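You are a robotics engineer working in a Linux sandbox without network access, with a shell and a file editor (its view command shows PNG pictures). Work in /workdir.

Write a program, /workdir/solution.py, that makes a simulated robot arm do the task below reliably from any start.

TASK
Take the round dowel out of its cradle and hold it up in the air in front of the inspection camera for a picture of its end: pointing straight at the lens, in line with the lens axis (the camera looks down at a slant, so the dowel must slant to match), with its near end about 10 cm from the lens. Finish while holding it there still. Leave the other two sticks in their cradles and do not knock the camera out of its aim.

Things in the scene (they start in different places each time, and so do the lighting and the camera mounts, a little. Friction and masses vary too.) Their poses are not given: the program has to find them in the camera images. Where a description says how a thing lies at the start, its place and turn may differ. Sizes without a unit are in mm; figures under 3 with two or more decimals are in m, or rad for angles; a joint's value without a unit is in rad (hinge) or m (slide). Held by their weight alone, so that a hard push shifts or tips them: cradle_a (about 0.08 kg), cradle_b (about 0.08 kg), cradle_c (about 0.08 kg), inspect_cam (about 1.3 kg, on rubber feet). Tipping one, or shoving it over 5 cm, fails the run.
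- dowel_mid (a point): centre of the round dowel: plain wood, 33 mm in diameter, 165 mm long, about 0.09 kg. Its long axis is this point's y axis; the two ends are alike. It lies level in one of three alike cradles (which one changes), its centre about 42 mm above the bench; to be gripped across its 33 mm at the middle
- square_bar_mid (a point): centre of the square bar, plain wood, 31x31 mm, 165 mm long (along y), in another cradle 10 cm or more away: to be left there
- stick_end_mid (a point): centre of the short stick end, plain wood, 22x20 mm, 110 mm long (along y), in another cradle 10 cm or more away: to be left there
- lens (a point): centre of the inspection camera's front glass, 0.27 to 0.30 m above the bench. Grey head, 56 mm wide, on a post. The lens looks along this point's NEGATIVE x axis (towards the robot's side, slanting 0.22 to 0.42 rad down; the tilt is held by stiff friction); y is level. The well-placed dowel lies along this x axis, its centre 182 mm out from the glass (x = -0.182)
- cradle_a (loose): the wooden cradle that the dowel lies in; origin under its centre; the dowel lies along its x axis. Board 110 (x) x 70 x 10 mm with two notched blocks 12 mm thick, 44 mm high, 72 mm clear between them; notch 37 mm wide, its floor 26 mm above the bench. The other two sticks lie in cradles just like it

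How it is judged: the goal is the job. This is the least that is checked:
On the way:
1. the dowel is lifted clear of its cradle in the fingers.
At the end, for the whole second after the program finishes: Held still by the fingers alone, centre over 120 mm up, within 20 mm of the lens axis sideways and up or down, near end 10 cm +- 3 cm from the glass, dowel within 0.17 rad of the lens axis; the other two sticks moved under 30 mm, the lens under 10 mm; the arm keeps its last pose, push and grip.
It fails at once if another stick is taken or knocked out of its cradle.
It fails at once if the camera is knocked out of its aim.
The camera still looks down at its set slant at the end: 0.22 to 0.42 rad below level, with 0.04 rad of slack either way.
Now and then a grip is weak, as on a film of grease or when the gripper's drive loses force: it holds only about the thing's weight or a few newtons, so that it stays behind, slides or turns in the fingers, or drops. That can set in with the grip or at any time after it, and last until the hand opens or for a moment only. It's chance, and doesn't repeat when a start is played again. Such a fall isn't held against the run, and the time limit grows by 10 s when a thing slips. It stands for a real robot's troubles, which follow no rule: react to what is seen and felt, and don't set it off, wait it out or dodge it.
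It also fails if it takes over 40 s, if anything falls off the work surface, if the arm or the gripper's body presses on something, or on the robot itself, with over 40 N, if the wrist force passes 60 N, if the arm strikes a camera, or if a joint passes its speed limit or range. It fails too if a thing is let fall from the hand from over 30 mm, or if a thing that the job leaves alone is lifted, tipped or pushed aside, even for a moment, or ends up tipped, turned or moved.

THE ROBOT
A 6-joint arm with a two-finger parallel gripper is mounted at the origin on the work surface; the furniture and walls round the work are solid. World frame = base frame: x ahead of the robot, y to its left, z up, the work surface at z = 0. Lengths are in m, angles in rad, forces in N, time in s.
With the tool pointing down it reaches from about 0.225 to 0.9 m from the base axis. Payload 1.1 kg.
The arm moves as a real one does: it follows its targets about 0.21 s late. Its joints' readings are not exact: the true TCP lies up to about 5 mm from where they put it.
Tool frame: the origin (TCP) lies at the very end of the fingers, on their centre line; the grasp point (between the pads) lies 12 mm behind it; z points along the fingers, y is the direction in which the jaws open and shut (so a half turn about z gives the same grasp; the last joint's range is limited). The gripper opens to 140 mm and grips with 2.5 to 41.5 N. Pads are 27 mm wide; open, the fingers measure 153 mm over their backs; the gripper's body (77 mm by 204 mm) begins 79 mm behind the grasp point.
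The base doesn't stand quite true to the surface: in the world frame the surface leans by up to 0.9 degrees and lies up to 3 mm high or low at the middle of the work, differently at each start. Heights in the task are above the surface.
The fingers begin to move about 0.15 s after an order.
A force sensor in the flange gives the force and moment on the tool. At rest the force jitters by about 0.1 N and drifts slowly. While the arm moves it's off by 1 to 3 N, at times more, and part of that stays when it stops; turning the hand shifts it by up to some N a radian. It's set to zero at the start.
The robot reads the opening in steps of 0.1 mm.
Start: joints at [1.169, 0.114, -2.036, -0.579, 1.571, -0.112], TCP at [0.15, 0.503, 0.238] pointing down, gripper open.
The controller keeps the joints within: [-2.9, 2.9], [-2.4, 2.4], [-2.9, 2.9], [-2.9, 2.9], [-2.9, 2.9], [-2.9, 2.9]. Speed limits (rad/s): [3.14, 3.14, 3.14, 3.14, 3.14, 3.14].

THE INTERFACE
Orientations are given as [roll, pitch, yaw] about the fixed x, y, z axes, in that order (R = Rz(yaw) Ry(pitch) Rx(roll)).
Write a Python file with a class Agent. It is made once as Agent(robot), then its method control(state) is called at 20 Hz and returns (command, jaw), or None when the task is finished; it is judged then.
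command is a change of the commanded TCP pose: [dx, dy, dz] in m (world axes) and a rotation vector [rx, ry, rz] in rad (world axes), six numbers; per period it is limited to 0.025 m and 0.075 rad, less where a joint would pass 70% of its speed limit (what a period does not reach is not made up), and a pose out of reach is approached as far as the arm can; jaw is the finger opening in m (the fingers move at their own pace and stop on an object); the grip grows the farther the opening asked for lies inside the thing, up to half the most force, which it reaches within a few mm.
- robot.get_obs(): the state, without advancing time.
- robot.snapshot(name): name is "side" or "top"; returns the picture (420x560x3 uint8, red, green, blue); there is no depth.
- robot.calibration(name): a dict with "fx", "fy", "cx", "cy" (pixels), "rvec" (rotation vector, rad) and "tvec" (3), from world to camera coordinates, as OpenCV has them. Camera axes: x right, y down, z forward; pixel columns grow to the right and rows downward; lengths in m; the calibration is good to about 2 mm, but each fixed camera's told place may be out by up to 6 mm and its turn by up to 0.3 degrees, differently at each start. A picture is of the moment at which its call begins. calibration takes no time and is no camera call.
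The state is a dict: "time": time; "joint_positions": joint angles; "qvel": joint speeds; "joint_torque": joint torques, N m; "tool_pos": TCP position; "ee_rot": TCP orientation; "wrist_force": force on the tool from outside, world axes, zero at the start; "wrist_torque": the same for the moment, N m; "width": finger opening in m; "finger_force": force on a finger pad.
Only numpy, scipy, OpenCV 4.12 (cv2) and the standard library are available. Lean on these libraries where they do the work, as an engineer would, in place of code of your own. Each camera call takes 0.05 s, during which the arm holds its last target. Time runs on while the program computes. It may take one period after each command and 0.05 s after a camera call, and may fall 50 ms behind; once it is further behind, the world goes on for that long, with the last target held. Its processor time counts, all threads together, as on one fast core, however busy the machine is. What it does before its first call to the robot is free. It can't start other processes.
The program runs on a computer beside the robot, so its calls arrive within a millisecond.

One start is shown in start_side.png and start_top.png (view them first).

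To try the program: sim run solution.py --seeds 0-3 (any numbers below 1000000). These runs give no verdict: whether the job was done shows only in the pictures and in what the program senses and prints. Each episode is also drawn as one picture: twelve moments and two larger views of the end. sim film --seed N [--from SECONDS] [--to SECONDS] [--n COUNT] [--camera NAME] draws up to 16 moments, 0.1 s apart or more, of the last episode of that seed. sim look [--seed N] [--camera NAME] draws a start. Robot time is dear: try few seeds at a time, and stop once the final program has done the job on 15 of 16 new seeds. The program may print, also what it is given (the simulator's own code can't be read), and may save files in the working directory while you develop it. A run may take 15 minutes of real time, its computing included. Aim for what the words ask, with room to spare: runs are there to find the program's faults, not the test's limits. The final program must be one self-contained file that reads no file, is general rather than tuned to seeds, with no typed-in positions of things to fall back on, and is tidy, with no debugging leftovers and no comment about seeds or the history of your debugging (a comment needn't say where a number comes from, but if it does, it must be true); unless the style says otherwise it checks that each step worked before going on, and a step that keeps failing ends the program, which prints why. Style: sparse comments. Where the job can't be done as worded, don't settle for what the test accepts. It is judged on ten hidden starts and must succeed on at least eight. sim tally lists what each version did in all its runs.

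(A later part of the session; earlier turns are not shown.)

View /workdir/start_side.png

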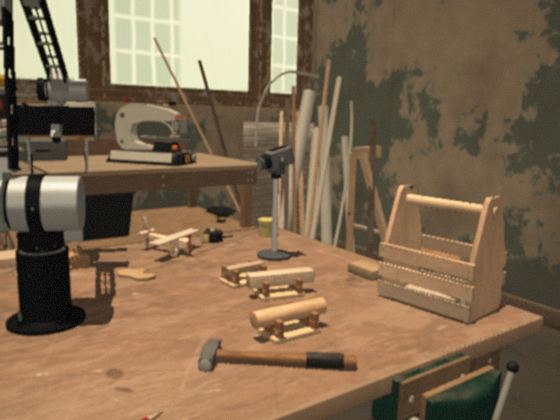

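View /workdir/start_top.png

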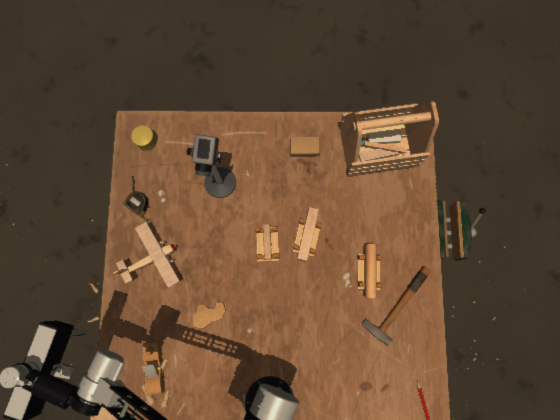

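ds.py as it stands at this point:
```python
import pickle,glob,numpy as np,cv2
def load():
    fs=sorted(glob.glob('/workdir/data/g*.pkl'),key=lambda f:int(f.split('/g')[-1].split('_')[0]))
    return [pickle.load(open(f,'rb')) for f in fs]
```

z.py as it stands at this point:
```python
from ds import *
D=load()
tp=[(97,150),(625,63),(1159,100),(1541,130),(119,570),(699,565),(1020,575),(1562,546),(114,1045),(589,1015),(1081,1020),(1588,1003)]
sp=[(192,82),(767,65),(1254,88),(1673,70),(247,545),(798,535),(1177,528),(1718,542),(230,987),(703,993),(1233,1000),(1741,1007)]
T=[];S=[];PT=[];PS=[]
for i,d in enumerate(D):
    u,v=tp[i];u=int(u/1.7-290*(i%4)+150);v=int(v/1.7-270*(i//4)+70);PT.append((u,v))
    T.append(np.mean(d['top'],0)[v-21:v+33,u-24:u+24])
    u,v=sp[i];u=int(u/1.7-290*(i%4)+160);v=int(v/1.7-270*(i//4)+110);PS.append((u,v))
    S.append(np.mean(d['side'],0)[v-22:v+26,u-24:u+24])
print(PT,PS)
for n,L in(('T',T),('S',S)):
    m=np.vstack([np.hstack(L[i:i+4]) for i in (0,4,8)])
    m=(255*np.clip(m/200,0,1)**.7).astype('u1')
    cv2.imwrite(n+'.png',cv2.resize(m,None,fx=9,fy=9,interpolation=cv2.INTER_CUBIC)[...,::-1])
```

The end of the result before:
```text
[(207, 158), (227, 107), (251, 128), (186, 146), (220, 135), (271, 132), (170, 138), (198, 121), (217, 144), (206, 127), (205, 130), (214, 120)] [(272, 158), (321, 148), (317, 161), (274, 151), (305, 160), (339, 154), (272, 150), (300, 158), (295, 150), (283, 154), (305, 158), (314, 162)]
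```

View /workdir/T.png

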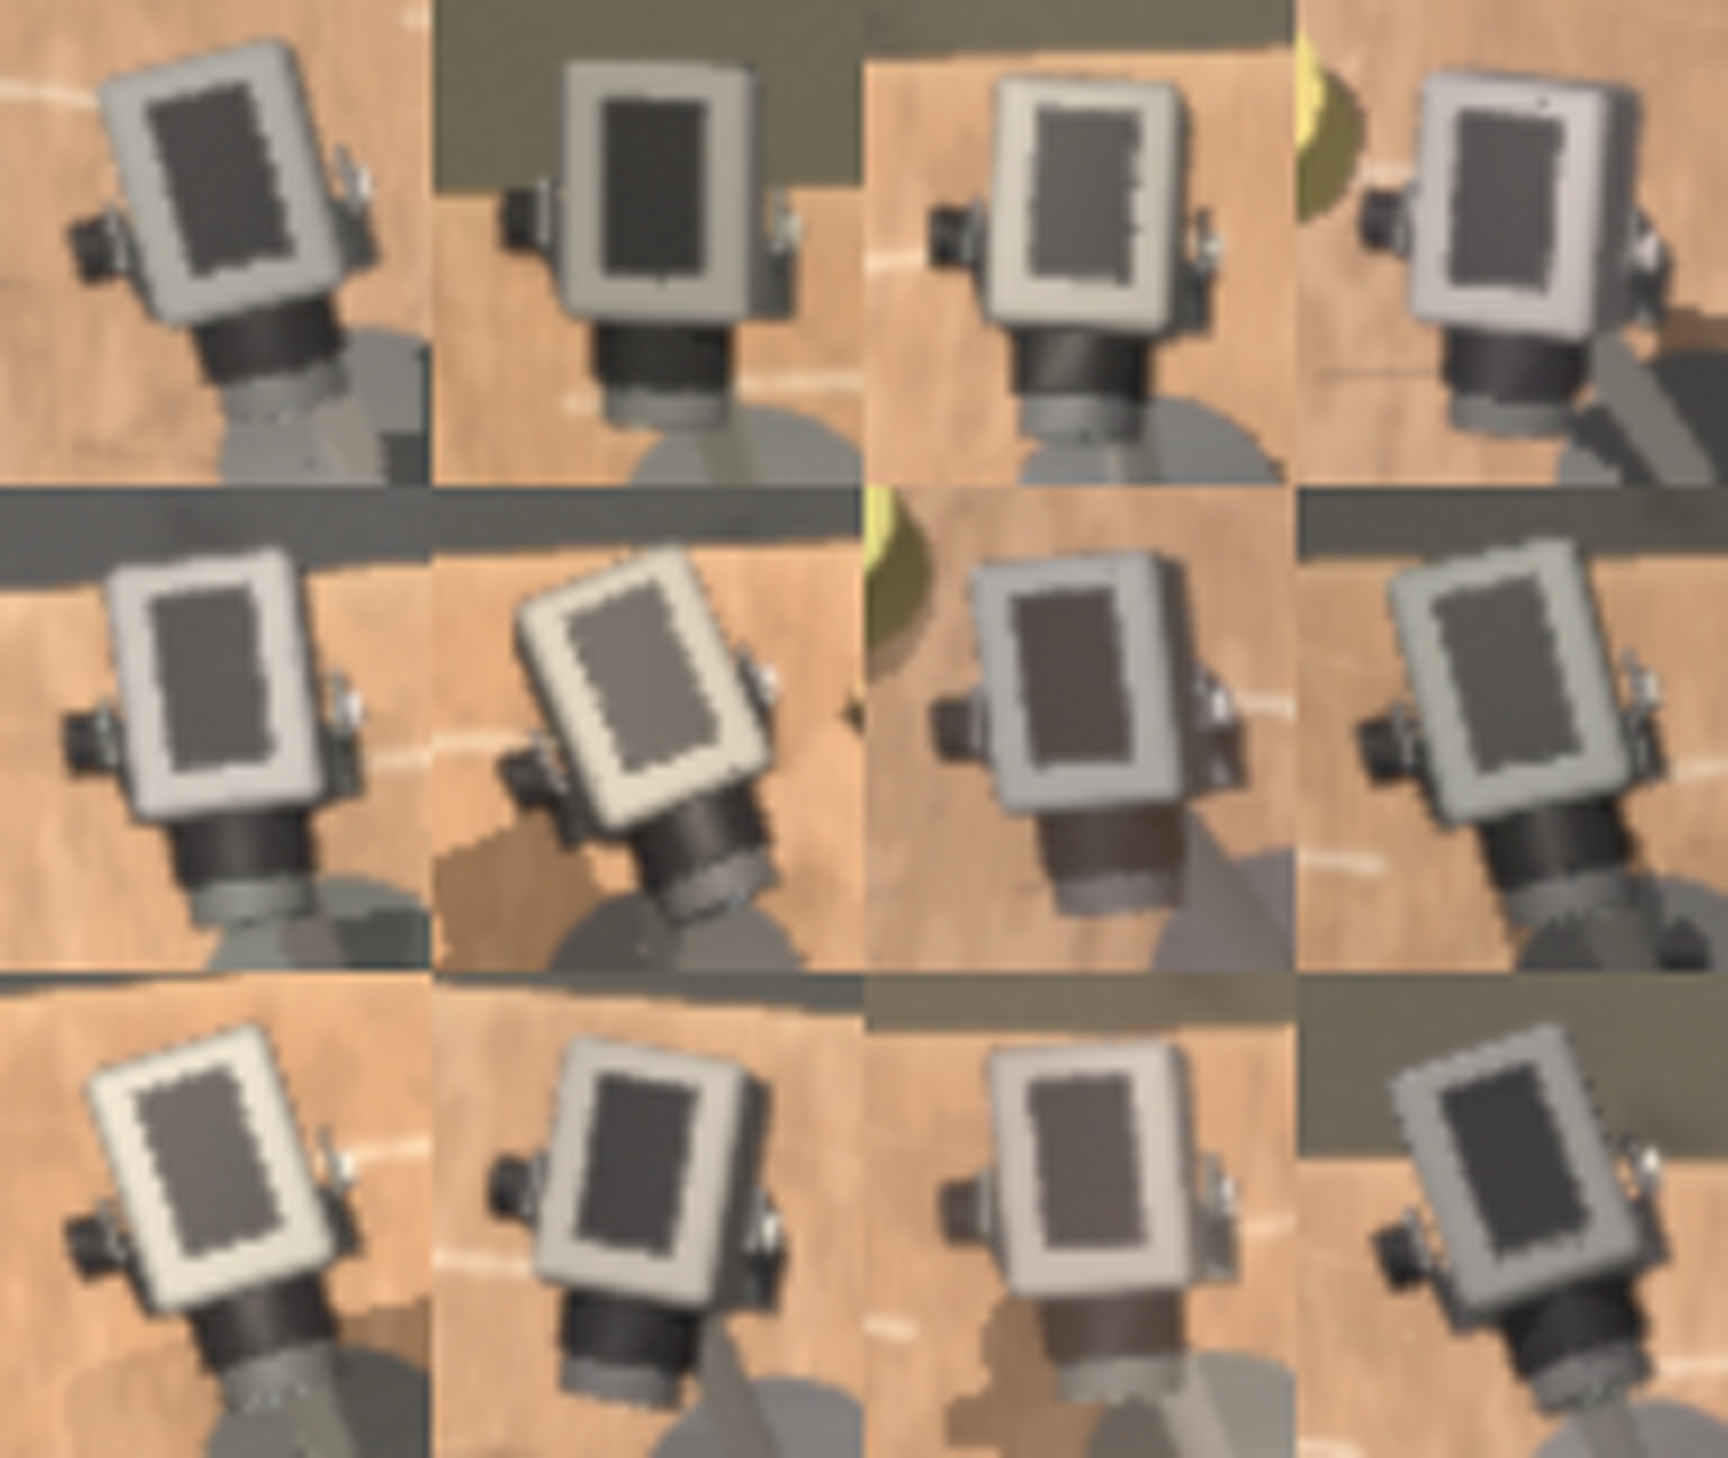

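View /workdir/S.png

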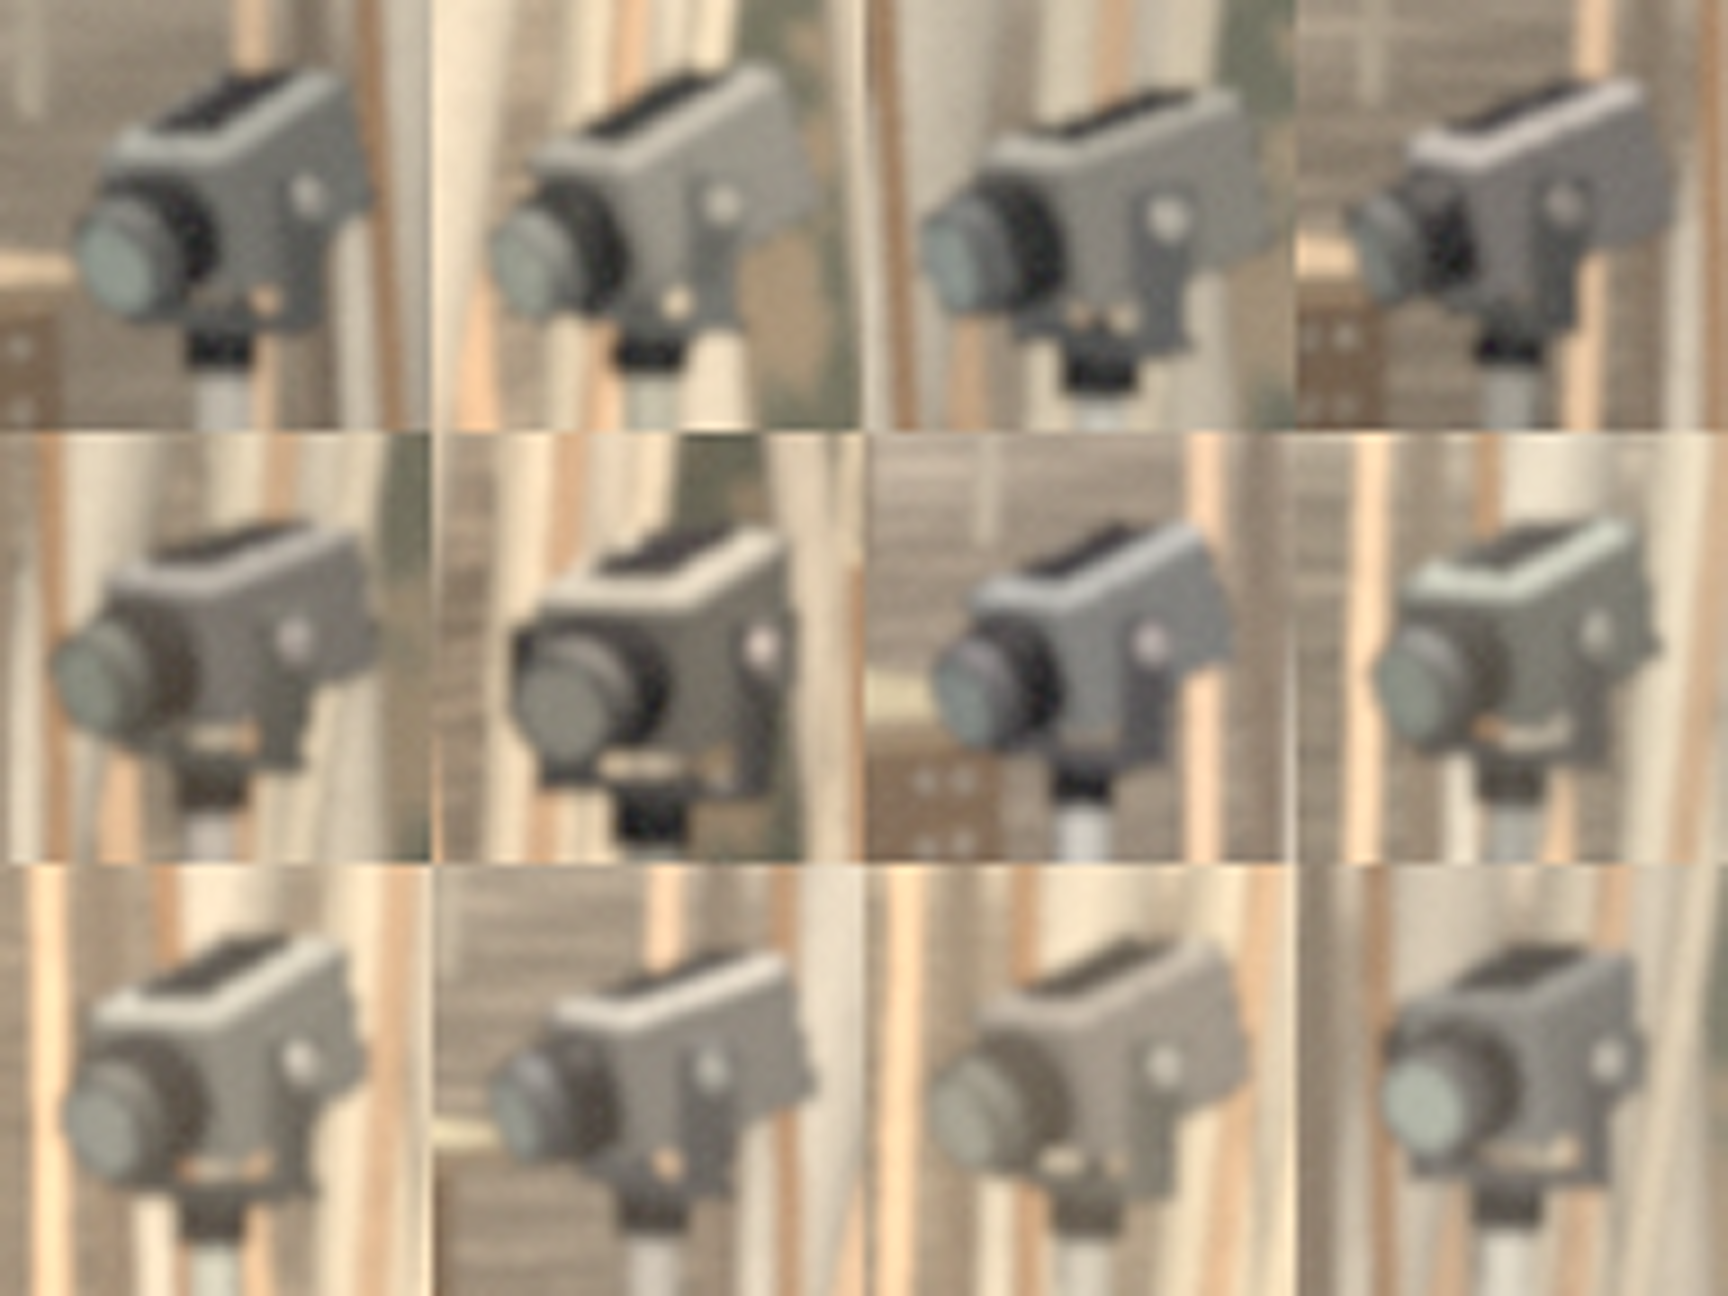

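```bash
cd /workdir; cat > headfit.py <<'E'
import numpy as np, cv2, time, pickle
from scipy.spatial.transform import Rotation as Rot
from ds import load
cv2.setNumThreads(1)
class View:
    def __init__(s,cal,img,blur):
        s.R=cv2.Rodrigues(np.asarray(cal['rvec'],float))[0]; s.t=np.asarray(cal['tvec'],float).ravel()
        s.f=np.array([cal['fx'],cal['fy']]); s.c=np.array([cal['cx'],cal['cy']]); s.eye=-s.R.T@s.t
        s.img=np.float32(img); s.blur=blur
    def project(s,p):
        q=p@s.R.T+s.t; return q[...,:2]/q[...,2:]*s.f+s.c
    def ray(s,uv): return np.r_[(np.asarray(uv)-s.c)/s.f,1]@s.R
    def at(s,uv,z):
        d=s.ray(uv); return s.eye+d*(z-s.eye[2])/d[2]
def prism(ring,axis,lo,hi,sides,caps):
    n=len(ring); o=[i for i in range(3) if i!=axis]
    V=np.zeros((2,n,3)); V[:,:,o]=ring; V[0,:,axis]=lo; V[1,:,axis]=hi
    mid=V.mean((0,1)); F=[]
    for i in range(n):
        j=(i+1)%n; F.append((np.array([V[0,i],V[0,j],V[1,j],V[1,i]]),sides[i]))
    F+= [(V[0],caps[0]),(V[1],caps[1])]
    out=[]
    for P,l in F:
        nn=np.cross(P[1]-P[0],P[2]-P[1]); nn*=np.sign(nn@(P[0]-mid)); out.append((P,nn/np.linalg.norm(nn),l))
    return out
def box(name,x,y,z,flat=False):
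    L=[name]*6 if flat else [name+k for k in('-y','+x','+y','-x','-z','+z')]
    return prism([(x[0],y[0]),(x[1],y[0]),(x[1],y[1]),(x[0],y[1])],2,*z,L[:4],L[4:])
def cyl(name,axis,lo,hi,r,sect=1,cap=None,n=16):
    a=(np.arange(n))*2*np.pi/n+np.pi/4
    return prism(r*1.013*np.c_[np.cos(a),np.sin(a)],axis,lo,hi,[name+str(i*sect//n) for i in range(n)],[cap or name+'0']*2)
G0=dict(bx0=-35,bx1=43,bz=25,bw=28,px0=-22,px1=32,pw=16,pt=1.5,br=21.5,bl=-60,rr=18.5,rl=-70,gr=15,yw=10,y0=30.5,y1=35,yt=10,yb=-42,yth=5,cr=12,cb=-58,postr=8.5,kr=9,k1=48,boltr=6,bolt1=39,oz=0,bz0=-25)
def model(g):
    g=type('g',(),g)
    P=[(0,0,cyl('post',2,-110,g.cb,g.postr)),(0,0,cyl('collar',2,g.cb,g.yb,g.cr)),(0,0,box('yoke',(-g.yw,g.yw),(-g.y1,g.y1),(g.yb,g.yb+g.yth),1))]
    L=[(0,0,cyl('knob',1,g.y1,g.k1,g.kr)),(0,0,box('armL',(-g.yw,g.yw),(g.y0,g.y1),(g.yb,g.yt)))]
    R=[(0,0,cyl('bolt',1,-g.bolt1,-g.y1,g.boltr)),(0,0,box('armR',(-g.yw,g.yw),(-g.y1,-g.y0),(g.yb,g.yt)))]
    B=[(1,0,box('body',(g.bx0,g.bx1),(-g.bw,g.bw),(g.bz0,g.bz))),(1,0,box('plate',(g.px0,g.px1),(-g.pw,g.pw),(g.bz,g.bz+g.pt),1))]
    F=[(1,g.oz,cyl('barrel',0,g.bl,g.bx0,g.br,4,'barrelcap')),(1,g.oz,cyl('ring',0,g.rl,g.bl,g.rr,4,'ringcap')),(1,g.oz,cyl('glass',0,g.rl-.5,g.rl,g.gr))]
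    out=[]
    for parts in (P+L+B+R[::-1]+F,P+R+B+L[::-1]+F):
        faces=[(t,p+[0,0,o],n,l) for t,o,fs in parts for p,n,l in fs]
        names=sorted({f[3] for f in faces})
        V=np.vstack([f[1] for f in faces])/1000; cnt=np.array([len(f[1]) for f in faces]); st=np.r_[0,np.cumsum(cnt)]
        out.append(dict(V=V,st=st,N=np.array([f[2] for f in faces]),tf=np.array([f[0] for f in faces],bool),tv=np.repeat([f[0] for f in faces],cnt).astype(bool),lab=[names.index(f[3])+1 for f in faces],K=len(names)+1,names=names))
    return out
SS=6;H=30
PIX=(np.arange(2*H*SS)//SS); PIX=(PIX[:,None]*2*H+PIX[None])
def labels(M,view,p,org):
    Rz=Rot.from_euler('z',p[3]).as_matrix(); Rt=Rot.from_euler('ZY',[p[3],-p[4]]).as_matrix()
    m=M[int((view.eye-p[:3])@Rz[:,1]>0)]
    V=np.where(m['tv'][:,None],m['V']@Rt.T,m['V']@Rz.T)+p[:3]; N=np.where(m['tf'][:,None],m['N']@Rt.T,m['N']@Rz.T)
    vis=((view.eye-V[m['st'][:-1]])*N).sum(1)>0
    uv=np.round(((view.project(V)-org+.5)*SS-.5)*16).astype(np.int32)
    im=np.zeros((2*H*SS,)*2,np.uint8); st=m['st']
    for i in np.flatnonzero(vis): cv2.fillConvexPoly(im,uv[st[i]:st[i+1]],m['lab'][i],8,4)
    return im
def shade(lab,col,bg,blur):
    lut=np.zeros((256,1,4),np.uint8); lut[:len(col),0,:3]=np.clip(col,0,255); lut[0]=(0,0,0,255)
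    im=cv2.resize(cv2.LUT(cv2.merge([lab]*4),lut),(2*H,2*H),interpolation=cv2.INTER_AREA).astype('f4')
    return cv2.GaussianBlur(im[...,:3]+im[...,3:]/255*bg,(0,0),blur)
def appearance(M,view,p,org,w=None):
    img=view.img[org[1]:org[1]+2*H,org[0]:org[0]+2*H]
    lab=labels(M,view,p,org); K=M[0]['K']
    C=(np.bincount((PIX*K+lab).ravel(),minlength=4*H*H*K).reshape(2*H,2*H,K)/SS**2).astype('f4')
    Cb=cv2.GaussianBlur(C,(0,0),view.blur)
    free=(Cb[...,0]>.96).astype('f4')
    num=sum(k*cv2.GaussianBlur(np.dstack([img*free[...,None],free]),(0,0),sx,sigmaY=sy) for k,sx,sy in((1,.7,1.3),(1e-2,2.5,2.5),(1e-5,8,8)))
    bg=num[...,:3]/(num[...,3:]+1e-12)
    use=(Cb[...,0]<.96)&(Cb[...,M[0]['names'].index('post0')+1]<2)
    pc=view.project(p[:3]-[0,0,.085])-org
    yy,xx=np.mgrid[:2*H,:2*H]
    if view.blur>.6: use&=yy<pc[1]
    else: use&=Cb[...,M[0]['names'].index('post0')+1]<.3
    A=Cb[use][:,1:].astype(float); b=(img-cv2.GaussianBlur(C[...,:1]*bg,(0,0),view.blur))[use]
    w=np.ones(len(b)); mean=img[use].mean(0)
    for _ in range(3):
        Aw=A*w[:,None]; Hm=Aw.T@A+.05*np.eye(K-1)
        col=np.linalg.solve(Hm,Aw.T@b+.05*mean); r=b-A@col
        w=1/(1+(r**2).mean(1)/10**2)
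    return dict(img=img,bg=bg,use=use,A=A,w=w,r=r,Hm=Hm,col=np.vstack([[0,0,0],col]),lab=lab)
def vpose(p,k,views):
    q=p[:5].copy()
    if k==1: q[:3]+=p[5]*views[1].R[0]
    return q
STEP=np.array([.0007,.0007,.0007,.015,.015,.0007])
def system(M,views,orgs,p,extra=()):
    n=6+len(extra);Hs=np.zeros((n,n));gs=np.zeros(n);cost=[];aps=[]
    for k,(v,org) in enumerate(zip(views,orgs)):
        a=appearance(M,v,vpose(p,k,views),org); aps.append(a)
        f=lambda MM,q: shade(labels(MM,v,vpose(q,k,views),org),a['col'],a['bg'],v.blur)[a['use']]
        J=[(f(M,p+d)-f(M,p-d))/2 for d in np.diag(STEP)]+[(f(m1,p)-f(m0,p))/2 for m0,m1 in extra]
        J=np.array(J,float); Aw=a['A']*a['w'][:,None]
        J=J-np.einsum('pk,nkc->npc',a['A'],np.einsum('kp,npc->nkc',np.linalg.solve(a['Hm'],Aw.T),J,optimize=True),optimize=True)
        Jw=(J*a['w'][None,:,None]).reshape(n,-1)
        Hs+=Jw@J.reshape(n,-1).T; gs+=Jw@a['r'].ravel(); cost.append(np.log1p((a['r']**2).mean(1)/100).mean())
    return Hs,gs,cost,aps
def fit(M,views,orgs,p,it=12):
    p=p.copy()
    for i in range(it):
        Hs,gs,c,aps=system(M,views,orgs,p)
        d=np.linalg.solve(Hs+1e-4*np.diag(np.diag(Hs)),gs)*1.4; p+=np.clip(d,-4,4)*STEP
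    return p,c,aps
def sheet(M,VS,OS,PS,name):
    rows=[]
    for views,orgs,p in zip(VS,OS,PS):
        r=[]
        for k,(v,org) in enumerate(zip(views,orgs)):
            a=appearance(M,v,vpose(p,k,views),org)
            r+=[a['img'][4:-4,6:-6],shade(a['lab'],a['col'],a['bg'],v.blur)[4:-4,6:-6]]
        rows.append(np.hstack(r))
    m=np.vstack([np.hstack(rows[i:i+2]) for i in range(0,len(rows),2)])
    cv2.imwrite(name,cv2.resize((255*np.clip(m/200,0,1)**.7).astype('u1'),None,fx=5,fy=5,interpolation=cv2.INTER_CUBIC)[...,::-1])
if __name__=='__main__':
    D=load()
    PT=[(207, 158), (227, 107), (251, 128), (186, 146), (220, 135), (271, 132), (170, 138), (198, 121), (217, 144), (206, 127), (205, 130), (214, 120)]
    col=[(220,350),(650,353),(1100,373),(1508,347),(212,790),(650,820),(1083,785),(1510,782),(212,1215),(650,1210),(1085,1213),(1507,1207)]
    PSd=[(272, 158), (321, 148), (317, 161), (274, 151), (305, 160), (339, 154), (272, 150), (300, 158), (295, 150), (283, 154), (305, 158), (314, 162)]
    yaw=[.27,0,-.03,-.07,.1,.42,.1,.25,.3,-.14,.07,.35]
    VS=[];OS=[];PS=[];M=model(G0)
    for i,d in enumerate(D):
        views=[View(d['cal_top'],np.mean(d['top'],0),.5),View(d['cal_side'],np.mean(d['side'],0),.8)]
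        P=views[0].at(PT[i],.335)-[-.005,0,.025]
        cu=np.array([(col[i][0]%432)/9-24-.5,(col[i][1]%432)/9-22-.5])+PSd[i]
        e=(cu-views[1].project(P-[0,0,.05]))*.0032
        P=views[0].at(PT[i],.335-e[1])-[-.005,0,.025]; e=(cu-views[1].project(P-[0,0,.05]))*.0032
        p=np.r_[P,yaw[i],.32,e[0]]
        orgs=[np.round(v.project(vpose(p,k,views)[:3]-[.01,0,.005])).astype(int)-H for k,v in enumerate(views)]
        t=time.time();p,c,_=fit(M,views,orgs,p,15);print(i,p.round(4),np.round(c,3),time.time()-t)
        VS.append(views);OS.append(orgs);PS.append(p)
    g=dict(G0);keys=[k for k in g if k not in('bw',)]
    for it in range(14):
        M=model(g);extra=[(model({**g,k:g[k]-.6}),model({**g,k:g[k]+.6})) for k in keys]
        Sg=0;sg=0;keep=[];cs=[]
        for views,orgs,p in zip(VS,OS,PS):
            Hs,gs,c,_=system(M,views,orgs,p,extra);Ai=np.linalg.inv(Hs[:6,:6]);B=Hs[:6,6:]
            Sg=Sg+Hs[6:,6:]-B.T@Ai@B;sg=sg+gs[6:]-B.T@Ai@gs[:6];keep.append((Ai,B,gs[:6]));cs.append(c)
        dg=np.clip(np.linalg.solve(Sg+1500*np.eye(len(keys)),sg)*1.3,-2,2)
        for p,(Ai,B,g6) in zip(PS,keep): p+=Ai@(g6*1.3-B@dg)*STEP
        for k,x in zip(keys,dg): g[k]+=x*.6
        print(it,np.mean(cs,0),flush=True)
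    print({k:round(float(v),1) for k,v in g.items()});print(np.round(PS,4))
    pickle.dump((g,OS,PS),open('geo.pkl','wb'));sheet(model(g),VS,OS,PS,'T.png')
E
OMP_NUM_THREADS=1 OPENBLAS_NUM_THREADS=1 python3 headfit.py
```

View /workdir/T.png

```text
0 [ 0.6832  0.1793  0.2994  0.3223  0.2586 -0.0066] [0.715 0.514] 0.48331189155578613
1 [0.7944 0.1089 0.2929 0.0085 0.3429 0.0095] [0.802 0.617] 0.453326940536499
2 [ 0.7526  0.0475  0.3051 -0.0711  0.2408 -0.0151] [0.932 0.537] 0.4291677474975586
3 [ 0.6991  0.2268  0.2948 -0.1186  0.3201 -0.0058] [0.743 0.618] 0.42932915687561035
4 [ 0.7617  0.1156  0.2985  0.0772  0.2411 -0.0025] [1.104 0.652] 0.4830963611602783
5 [ 0.7462 -0.008   0.3032  0.3793  0.1876 -0.0075] [1.095 0.803] 0.4905831813812256
6 [ 0.7135  0.2676  0.3055  0.1434  0.2761 -0.0036] [0.65  0.612] 0.4704155921936035
7 [ 0.7571  0.168   0.3045  0.2798  0.2492 -0.0094] [0.738 0.758] 0.4634411334991455
8 [ 0.7334  0.1231  0.294   0.3576  0.2144 -0.0022] [1.153 0.75 ] 0.4495089054107666
9 [ 0.752   0.216   0.2923 -0.1037  0.3661 -0.0213] [0.737 0.698] 0.4387965202331543
10 [ 0.7571  0.1522  0.3037  0.0557  0.3221 -0.01  ] [0.797 0.542] 0.48175811767578125
11 [0.7751 0.1623 0.304  0.4056 0.2105 0.0009] [0.799 0.464] 0.4848654270172119
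0 [0.85597224 0.62989733]
1 [0.76890644 0.55200733]
2 [0.70276922 0.49547583]
3 [0.6450324 0.4590965]
4 [0.59201189 0.4283181 ]
5 [0.54772623 0.40283125]
6 [0.51455954 0.38142593]
7 [0.48817358 0.36238091]
8 [0.46357273 0.34606484]
9 [0.43941573 0.33519695]
10 [0.42725028 0.32997822]
11 [0.41887265 0.32808914]
12 [0.41544963 0.32971835]
13 [0.41166566 0.32928882]
{'bx0': -25.9, 'bx1': 44.5, 'bz': 24.1, 'bw': 28.0, 'px0': -13.9, 'px1': 35.5, 'pw': 14.3, 'pt': 4.5, 'br': 21.0, 'bl': -47.1, 'rr': 17.8, 'rl': -57.6, 'gr': 14.6, 'yw': 10.6, 'y0': 32.5, 'y1': 35.7, 'yt': 7.1, 'yb': -43.7, 'yth': 5.1, 'cr': 12.3, 'cb': -59.0, 'postr': 8.6, 'kr': 9.4, 'k1': 46.9, 'boltr': 5.3, 'bolt1': 39.6, 'oz': -1.3, 'bz0': -23.5}
[[ 0.6799  0.1783  0.3003  0.2602  0.323  -0.0056]
 [ 0.7906  0.1089  0.2928 -0.0531  0.3689  0.0116]
 [ 0.7419  0.0476  0.3067 -0.0834  0.2247 -0.0069]
 [ 0.6916  0.2264  0.296  -0.1231  0.3517 -0.0016]
 [ 0.7522  0.1142  0.2994  0.0671  0.2393  0.0034]
 [ 0.7372 -0.0102  0.3046  0.3765  0.2139 -0.0022]
 [ 0.7049  0.2652  0.3066  0.1221  0.3067  0.0019]
 [ 0.7522  0.1667  0.3055  0.244   0.3138 -0.0071]
 [ 0.7273  0.1216  0.2956  0.2325  0.2875  0.002 ]
 [ 0.7398  0.2153  0.2947 -0.0862  0.2562 -0.0131]
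 [ 0.7485  0.1509  0.3037  0.0557  0.313  -0.0046]
 [ 0.7676  0.1585  0.3048  0.3782  0.2405  0.0036]]
```

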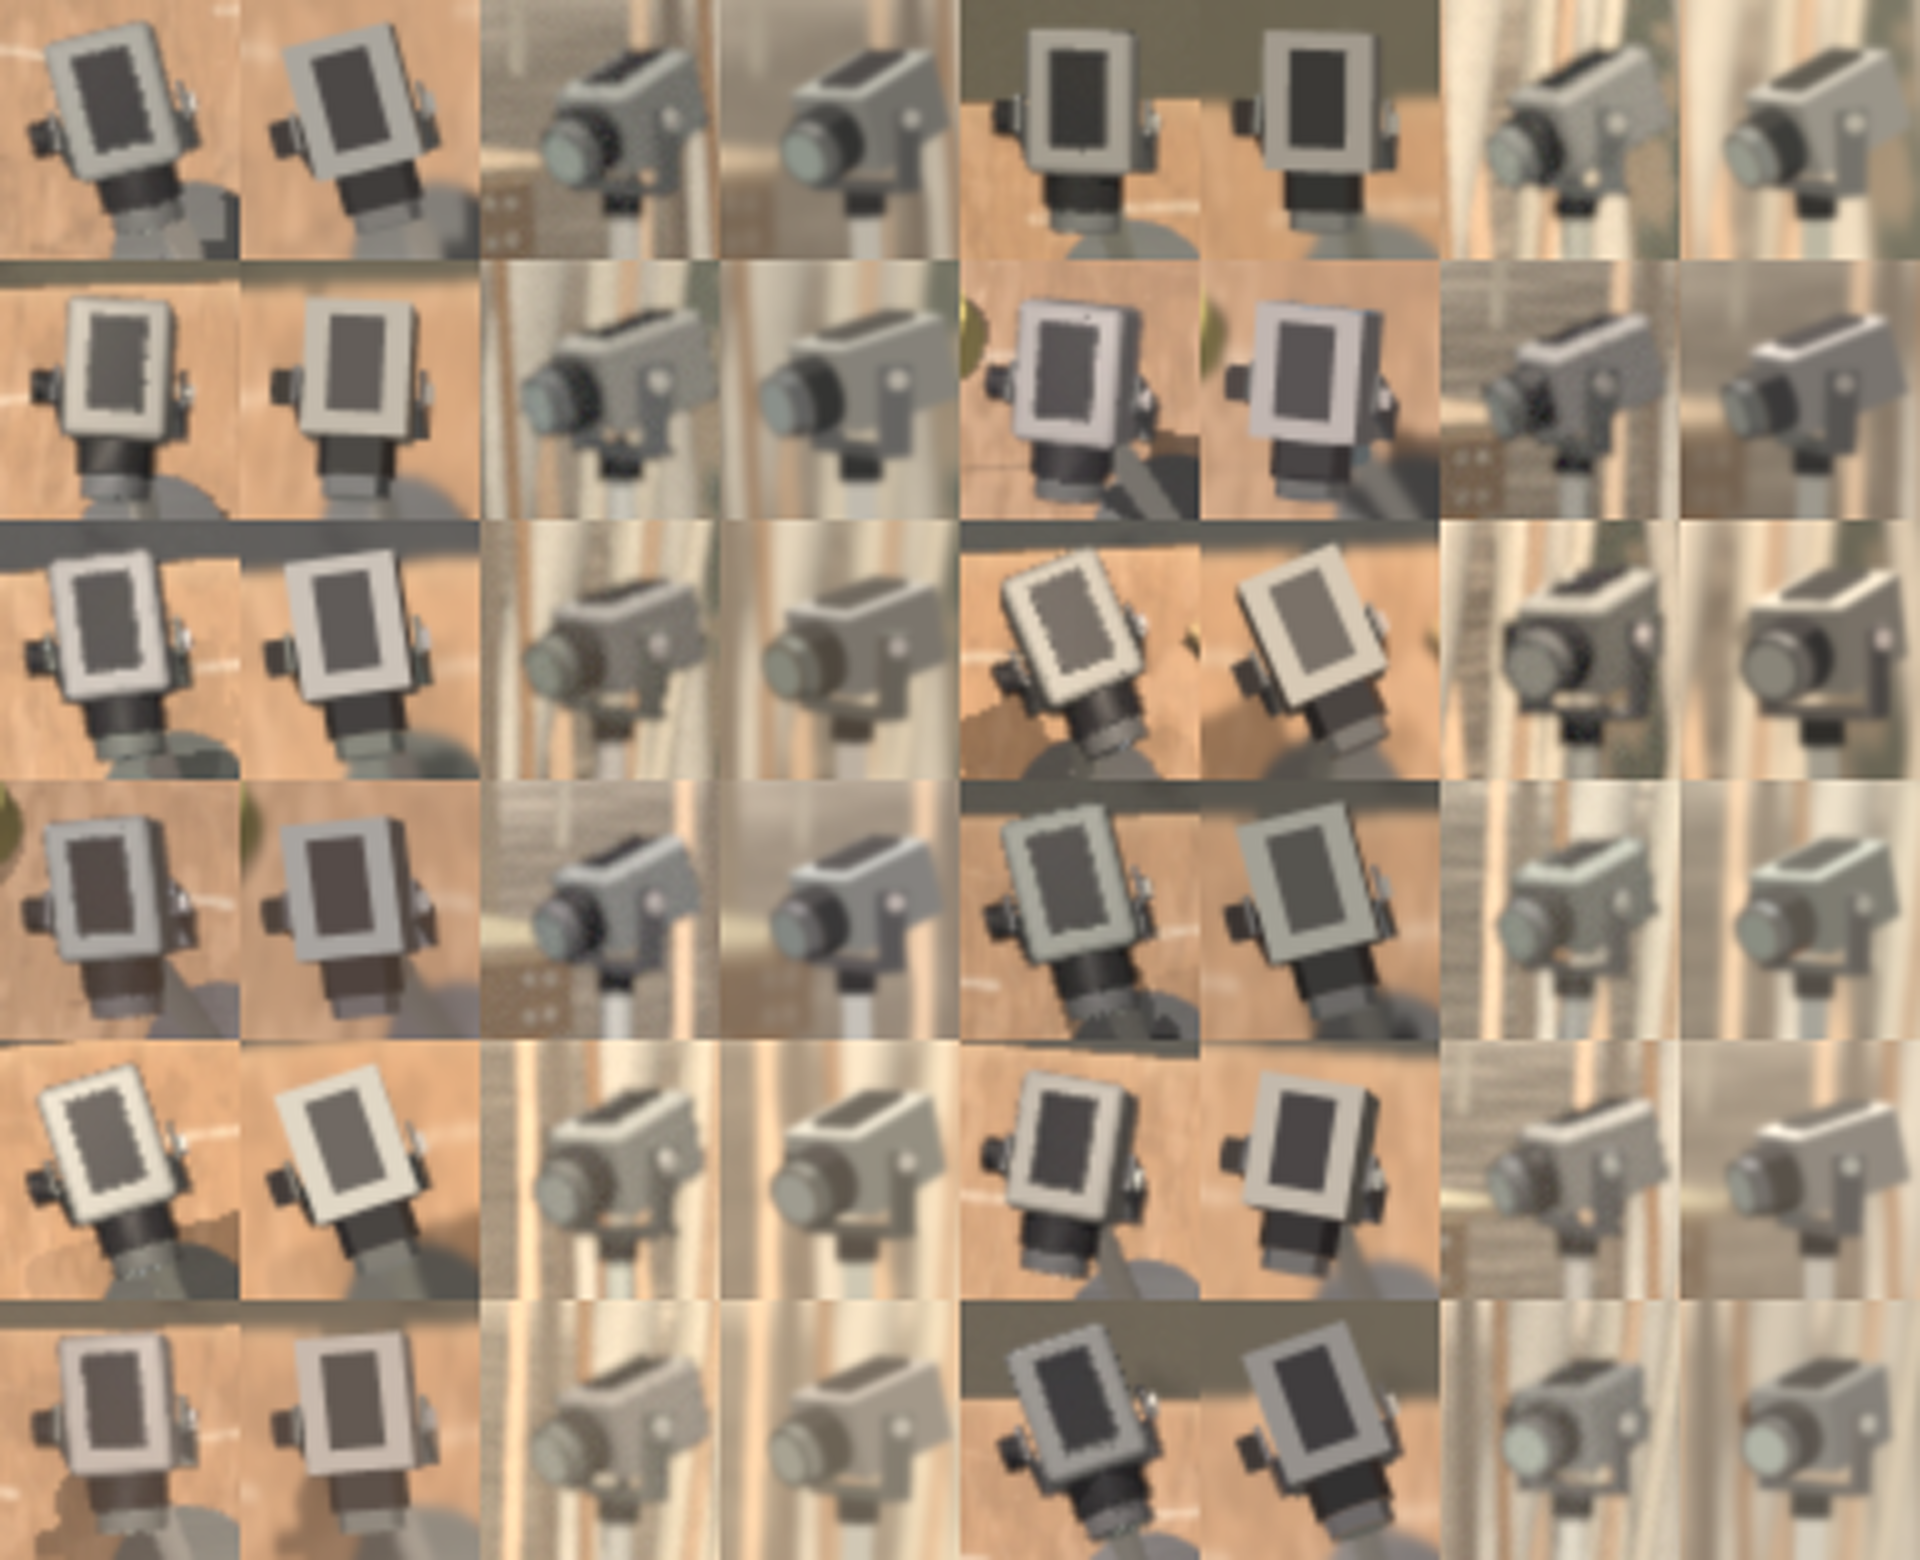

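```bash
cd /workdir; python3 - <<'E'
s=open('headfit.py').read()
s=s.replace("def cyl(","""def bevelled(name,x,y,z,c):
    import itertools
    from scipy.spatial import ConvexHull
    mid=np.mean([x,y,z],1); half=np.diff([x,y,z],axis=1)[:,0]/2
    V=np.array([mid+np.array(s)*(half-c*(1-e)) for s in itertools.product((-1,1),repeat=3) for e in np.eye(3)])
    out=[]
    for n in itertools.product((-1,0,1),repeat=3):
        n=np.array(n,float)
        if not n.any(): continue
        d=V@n; P=V[d>d.max()-1e-6]; Q=P-P.mean(0); a=Q[0]; b=np.cross(n,a)/np.linalg.norm(n)
        P=P[np.argsort(np.arctan2(Q@b,Q@a))]
        k=(1 if n[1] else 0) if n[2]<1 else 2
        out.append((P,n/np.linalg.norm(n),name+str(k)+str(n[k])))
    return out
def cyl(""")
s=s.replace("box('body',(g.bx0,g.bx1),(-g.bw,g.bw),(g.bz0,g.bz))","bevelled('body',(g.bx0,g.bx1),(-g.bw,g.bw),(-g.bz,g.bz),g.ch)")
s=s.replace("def model(g):","G0={'bx0': -25.9, 'bx1': 44.5, 'bz': 25, 'bw': 28.0, 'px0': -15, 'px1': 35, 'pw': 15, 'pt': 1.5, 'br': 21.0, 'bl': -47.1, 'rr': 17.8, 'rl': -57.6, 'gr': 14.6, 'yw': 10.6, 'y0': 32.5, 'y1': 35.7, 'yt': 7.1, 'yb': -43.7, 'yth': 5.1, 'cr': 12.3, 'cb': -59.0, 'postr': 8.6, 'kr': 9.4, 'k1': 46.9, 'boltr': 5.3, 'bolt1': 39.6, 'oz': 0, 'ch':3}\ndef model(g):")
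s=s.replace("not in('bw',)","not in('oz',)").replace("range(14)","range(20)")
open('headfit.py','w').write(s)
E
OMP_NUM_THREADS=1 OPENBLAS_NUM_THREADS=1 python3 headfit.py
cat > z.py <<'E'
from ds import *
from headfit import View
D=load()
rows=[]
for i in (0,2,4,6,10,11):
    d=D[i];v=View(d['cal_top'],np.mean(d['top'],0),.5)
    X,Y=np.meshgrid(np.arange(.72,.36,-.002),np.arange(.2,-.42,-.002),indexing='ij')
    uv=v.project(np.dstack([X,Y,0*X+.045])).astype('f4')
    im=cv2.remap(v.img,uv,None,cv2.INTER_LINEAR);L=np.log(im+2)
    f=lambda a,s:np.dstack([np.clip(128+(a-np.median(a))*s,0,255)]*3)
    rows.append(np.hstack([im,f(L[...,0]-L[...,1],400),f(L[...,1]-L[...,2],400),f(L[...,1],150)]))
cv2.imwrite('S.png',cv2.resize(np.vstack(rows).astype('u1'),None,fx=1.5,fy=1.5)[...,::-1])
E
python3 z.py
```

View /workdir/S.png

```text
0 [ 0.6801  0.1782  0.3009  0.2621  0.3241 -0.0062] [0.321 0.302] 0.45388197898864746
1 [ 0.7908  0.1088  0.2937 -0.051   0.3836  0.0115] [0.309 0.306] 0.4533395767211914
2 [ 0.7424  0.0475  0.307  -0.0809  0.2408 -0.0075] [0.596 0.237] 0.4402008056640625
3 [ 0.6916  0.2262  0.2967 -0.1274  0.3508 -0.0015] [0.4   0.345] 0.45693445205688477
4 [0.7524 0.114  0.3    0.0661 0.2365 0.0032] [0.49  0.292] 0.42924022674560547
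5 [ 0.7373 -0.01    0.3053  0.3701  0.2166 -0.0017] [0.603 0.408] 0.4888291358947754
6 [0.7051 0.2651 0.3074 0.1217 0.3123 0.0017] [0.299 0.31 ] 0.4579756259918213
7 [ 0.7523  0.1667  0.3064  0.2428  0.3221 -0.0066] [0.347 0.364] 0.46207427978515625
8 [0.7276 0.1215 0.2964 0.2231 0.2947 0.0021] [0.601 0.434] 0.44785380363464355
9 [ 0.74    0.2152  0.2954 -0.0861  0.2561 -0.0128] [0.409 0.325] 0.43181586265563965
10 [ 0.7488  0.1508  0.304   0.0603  0.3164 -0.0049] [0.392 0.244] 0.43622684478759766
11 [0.7682 0.1587 0.3049 0.3769 0.2548 0.0035] [0.357 0.231] 0.4238853454589844
0 [0.42721083 0.31483365]
1 [0.35725001 0.28513553]
2 [0.33017406 0.27950568]
3 [0.32207674 0.27560659]
4 [0.31906143 0.27611956]
5 [0.31867918 0.27595551]
6 [0.31743091 0.27458614]
7 [0.31796197 0.27475995]
8 [0.31791841 0.27342655]
9 [0.3187797  0.27322063]
10 [0.31809051 0.27431928]
11 [0.318037   0.27379467]
12 [0.31892748 0.27441148]
13 [0.3192788  0.27362829]
14 [0.31860487 0.27457955]
15 [0.31851227 0.27397878]
16 [0.31831145 0.2735931 ]
17 [0.31894805 0.27424059]
18 [0.31868256 0.27433552]
19 [0.31892321 0.27427273]
{'bx0': -25.2, 'bx1': 46.4, 'bz': 26.1, 'bw': 26.4, 'px0': -13.1, 'px1': 36.5, 'pw': 14.7, 'pt': 1.9, 'br': 20.9, 'bl': -46.3, 'rr': 17.7, 'rl': -57.2, 'gr': 14.5, 'yw': 10.8, 'y0': 32.4, 'y1': 35.4, 'yt': 8.8, 'yb': -43.5, 'yth': 4.9, 'cr': 12.6, 'cb': -58.9, 'postr': 8.8, 'kr': 9.5, 'k1': 47.1, 'boltr': 5.5, 'bolt1': 39.3, 'oz': 0.0, 'ch': 3.8}
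[[ 6.796e-01  1.779e-01  3.003e-01  2.466e-01  3.467e-01 -5.100e-03]
 [ 7.900e-01  1.085e-01  2.927e-01 -6.210e-02  3.854e-01  1.210e-02]
 [ 7.413e-01  4.730e-02  3.065e-01 -9.790e-02  2.410e-01 -6.500e-03]
 [ 6.912e-01  2.259e-01  2.959e-01 -1.382e-01  3.687e-01 -1.000e-03]
 [ 7.515e-01  1.138e-01  2.994e-01  5.280e-02  2.460e-01  3.800e-03]
 [ 7.363e-01 -1.010e-02  3.049e-01  3.694e-01  2.224e-01 -3.000e-04]
 [ 7.045e-01  2.646e-01  3.067e-01  1.078e-01  3.293e-01  2.300e-03]
 [ 7.514e-01  1.661e-01  3.058e-01  2.227e-01  3.253e-01 -5.900e-03]
 [ 7.266e-01  1.214e-01  2.958e-01  2.155e-01  3.060e-01  3.300e-03]
 [ 7.393e-01  2.149e-01  2.947e-01 -9.840e-02  2.764e-01 -1.240e-02]
 [ 7.480e-01  1.504e-01  3.034e-01  3.820e-02  3.329e-01 -4.000e-03]
 [ 7.670e-01  1.583e-01  3.044e-01  3.731e-01  2.573e-01  4.300e-03]]
```

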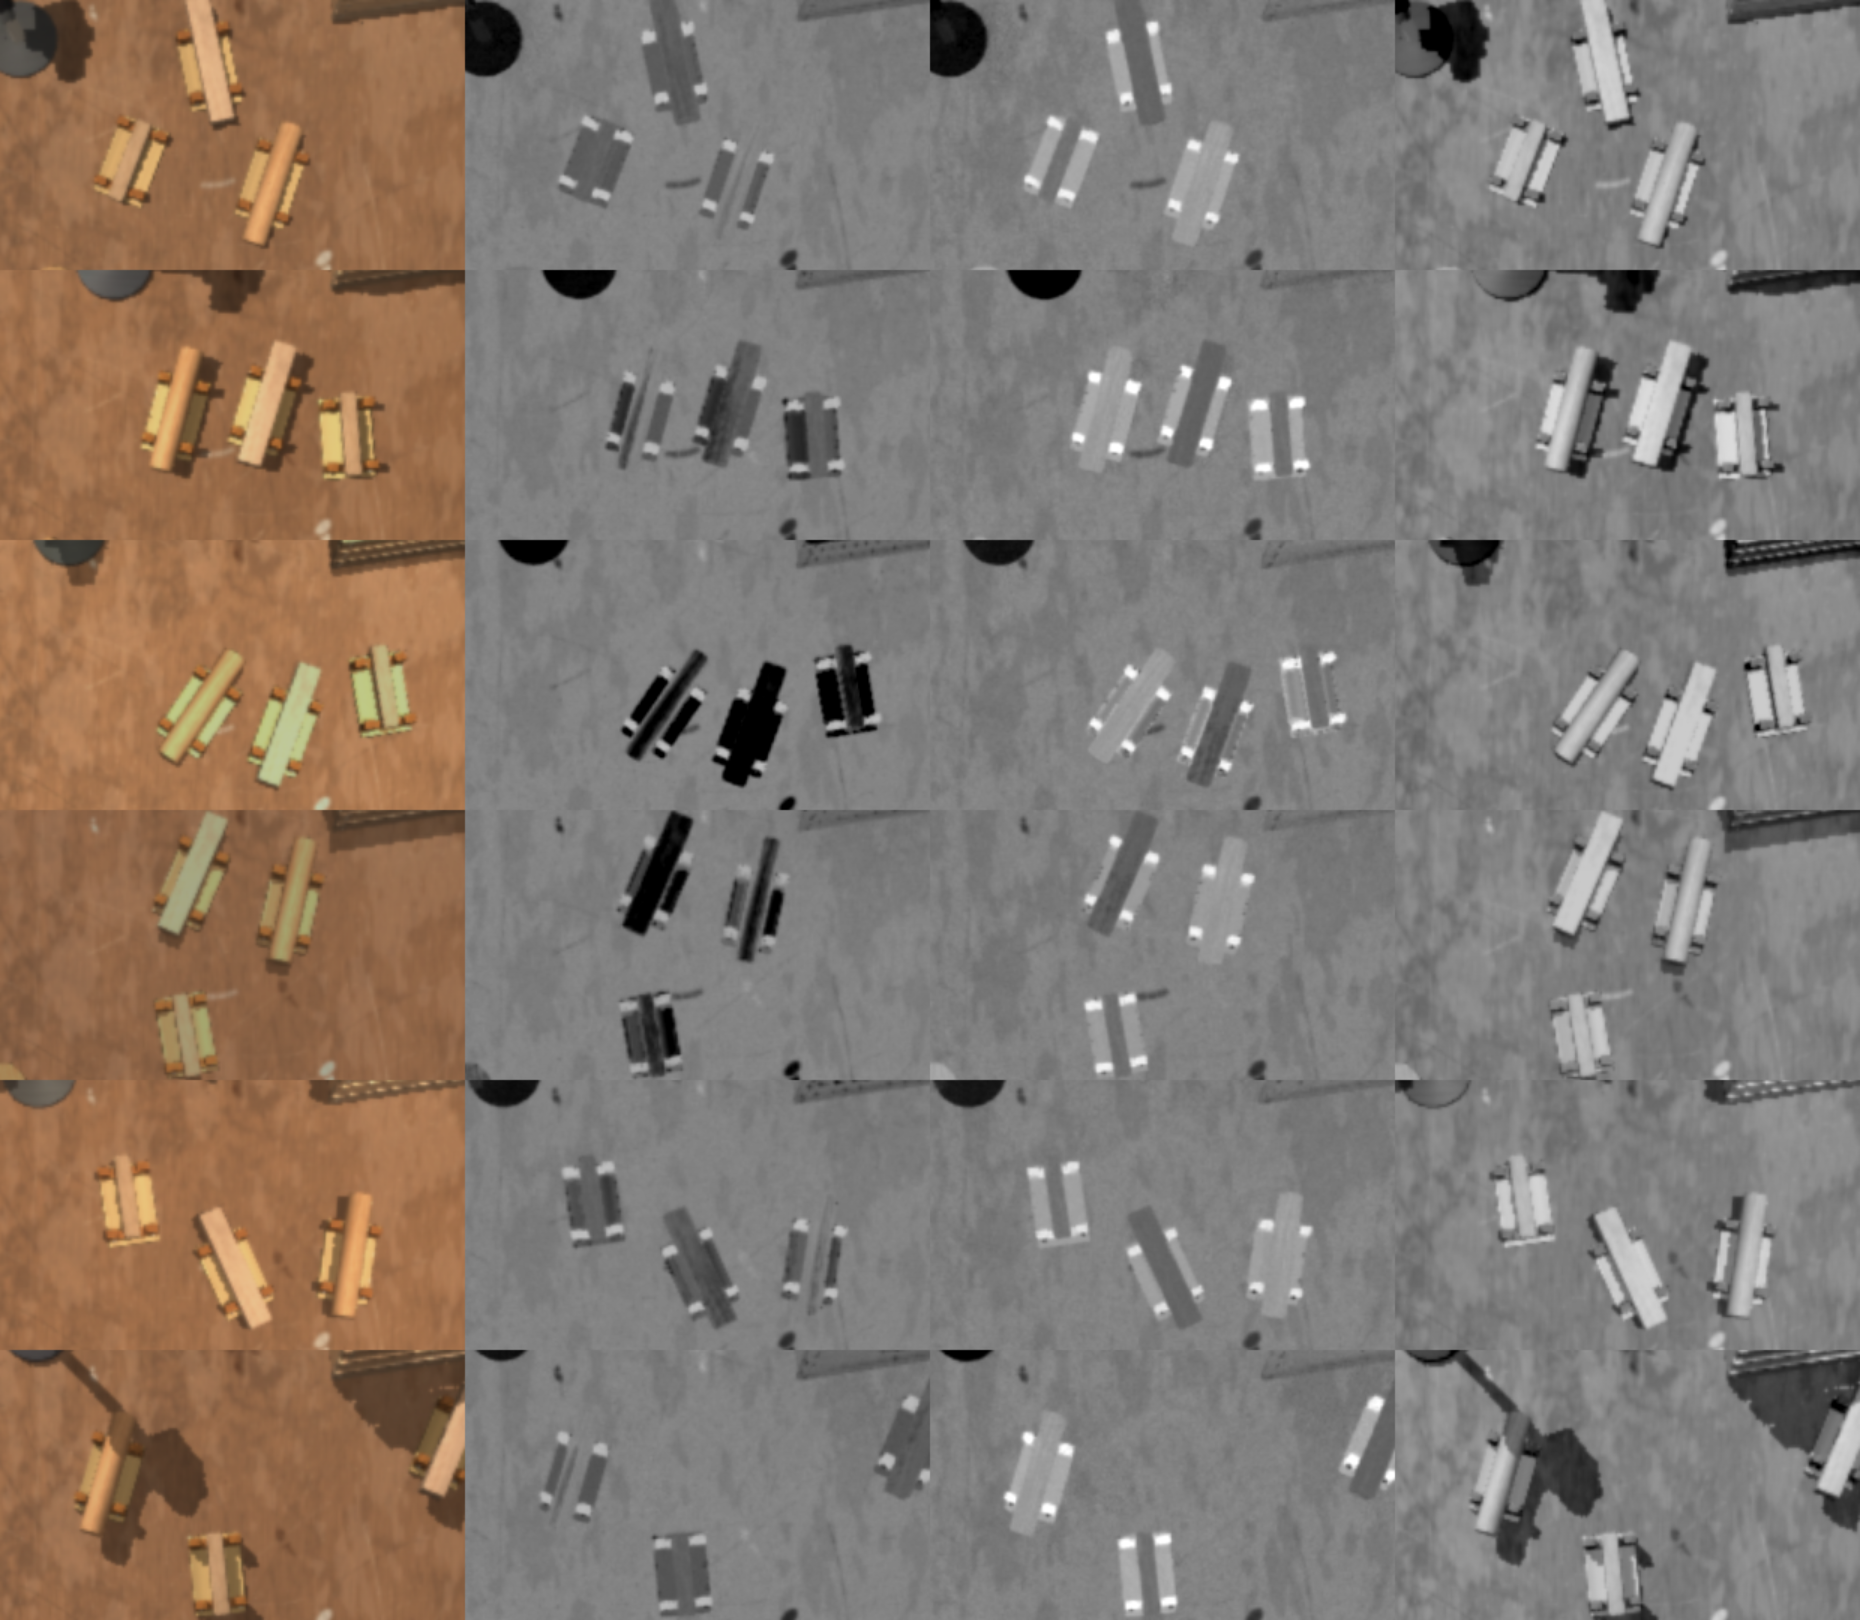

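```bash
cd /workdir; cat > z.py <<'E'
from headfit import *
import headfit
D=load(); g,OS,PS=pickle.load(open('geo.pkl','rb'))
for gg in (g,{**g,'bw':28,'ch':4.5}):
  M=model(gg);out=[]
  for d,orgs,p in zip(D,OS,PS):
    views=[View(d['cal_top'],np.mean(d['top'],0),.5),View(d['cal_side'],np.mean(d['side'],0),.8)]
    p,c,_=fit(M,views,orgs,p,8)
    q=p.copy()
    for _ in range(8):
        H_,g_,c_,_a=system(M,views[:1],orgs[:1],q);i=[0,1,3];q[i]+=np.linalg.solve(H_[np.ix_(i,i)],g_[i])*STEP[i]*1.3
    out.append([p[3],q[3]-p[3],p[4],*c])
  print(np.round(out,3),np.mean(out,0))
E
OPENBLAS_NUM_THREADS=1 python3 z.py
```

```text
[[ 0.247  0.001  0.346  0.254  0.248]
 [-0.062 -0.001  0.384  0.171  0.303]
 [-0.097  0.     0.241  0.479  0.202]
 [-0.138  0.002  0.369  0.283  0.281]
 [ 0.053 -0.     0.247  0.388  0.259]
 [ 0.369  0.001  0.221  0.477  0.391]
 [ 0.108  0.     0.328  0.191  0.262]
 [ 0.224 -0.004  0.326  0.27   0.313]
 [ 0.216  0.     0.306  0.463  0.343]
 [-0.098 -0.001  0.275  0.285  0.268]
 [ 0.038  0.001  0.333  0.27   0.223]
 [ 0.373  0.002  0.257  0.292  0.197]] [1.02664709e-01 1.76294018e-04 3.02650996e-01 3.18607304e-01
 2.74174631e-01]
[[ 0.256  0.002  0.345  0.295  0.252]
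 [-0.06   0.001  0.385  0.253  0.301]
 [-0.094  0.002  0.241  0.573  0.21 ]
 [-0.133  0.004  0.372  0.362  0.263]
 [ 0.058  0.001  0.248  0.494  0.262]
 [ 0.366 -0.006  0.217  0.588  0.354]
 [ 0.114  0.     0.33   0.28   0.257]
 [ 0.231 -0.002  0.327  0.338  0.322]
 [ 0.217 -0.     0.304  0.551  0.352]
 [-0.094 -0.001  0.275  0.385  0.257]
 [ 0.046  0.004  0.331  0.369  0.219]
 [ 0.373  0.     0.257  0.323  0.208]] [1.06643382e-01 3.22586887e-04 3.02723632e-01 4.01045151e-01
 2.71233410e-01]
```

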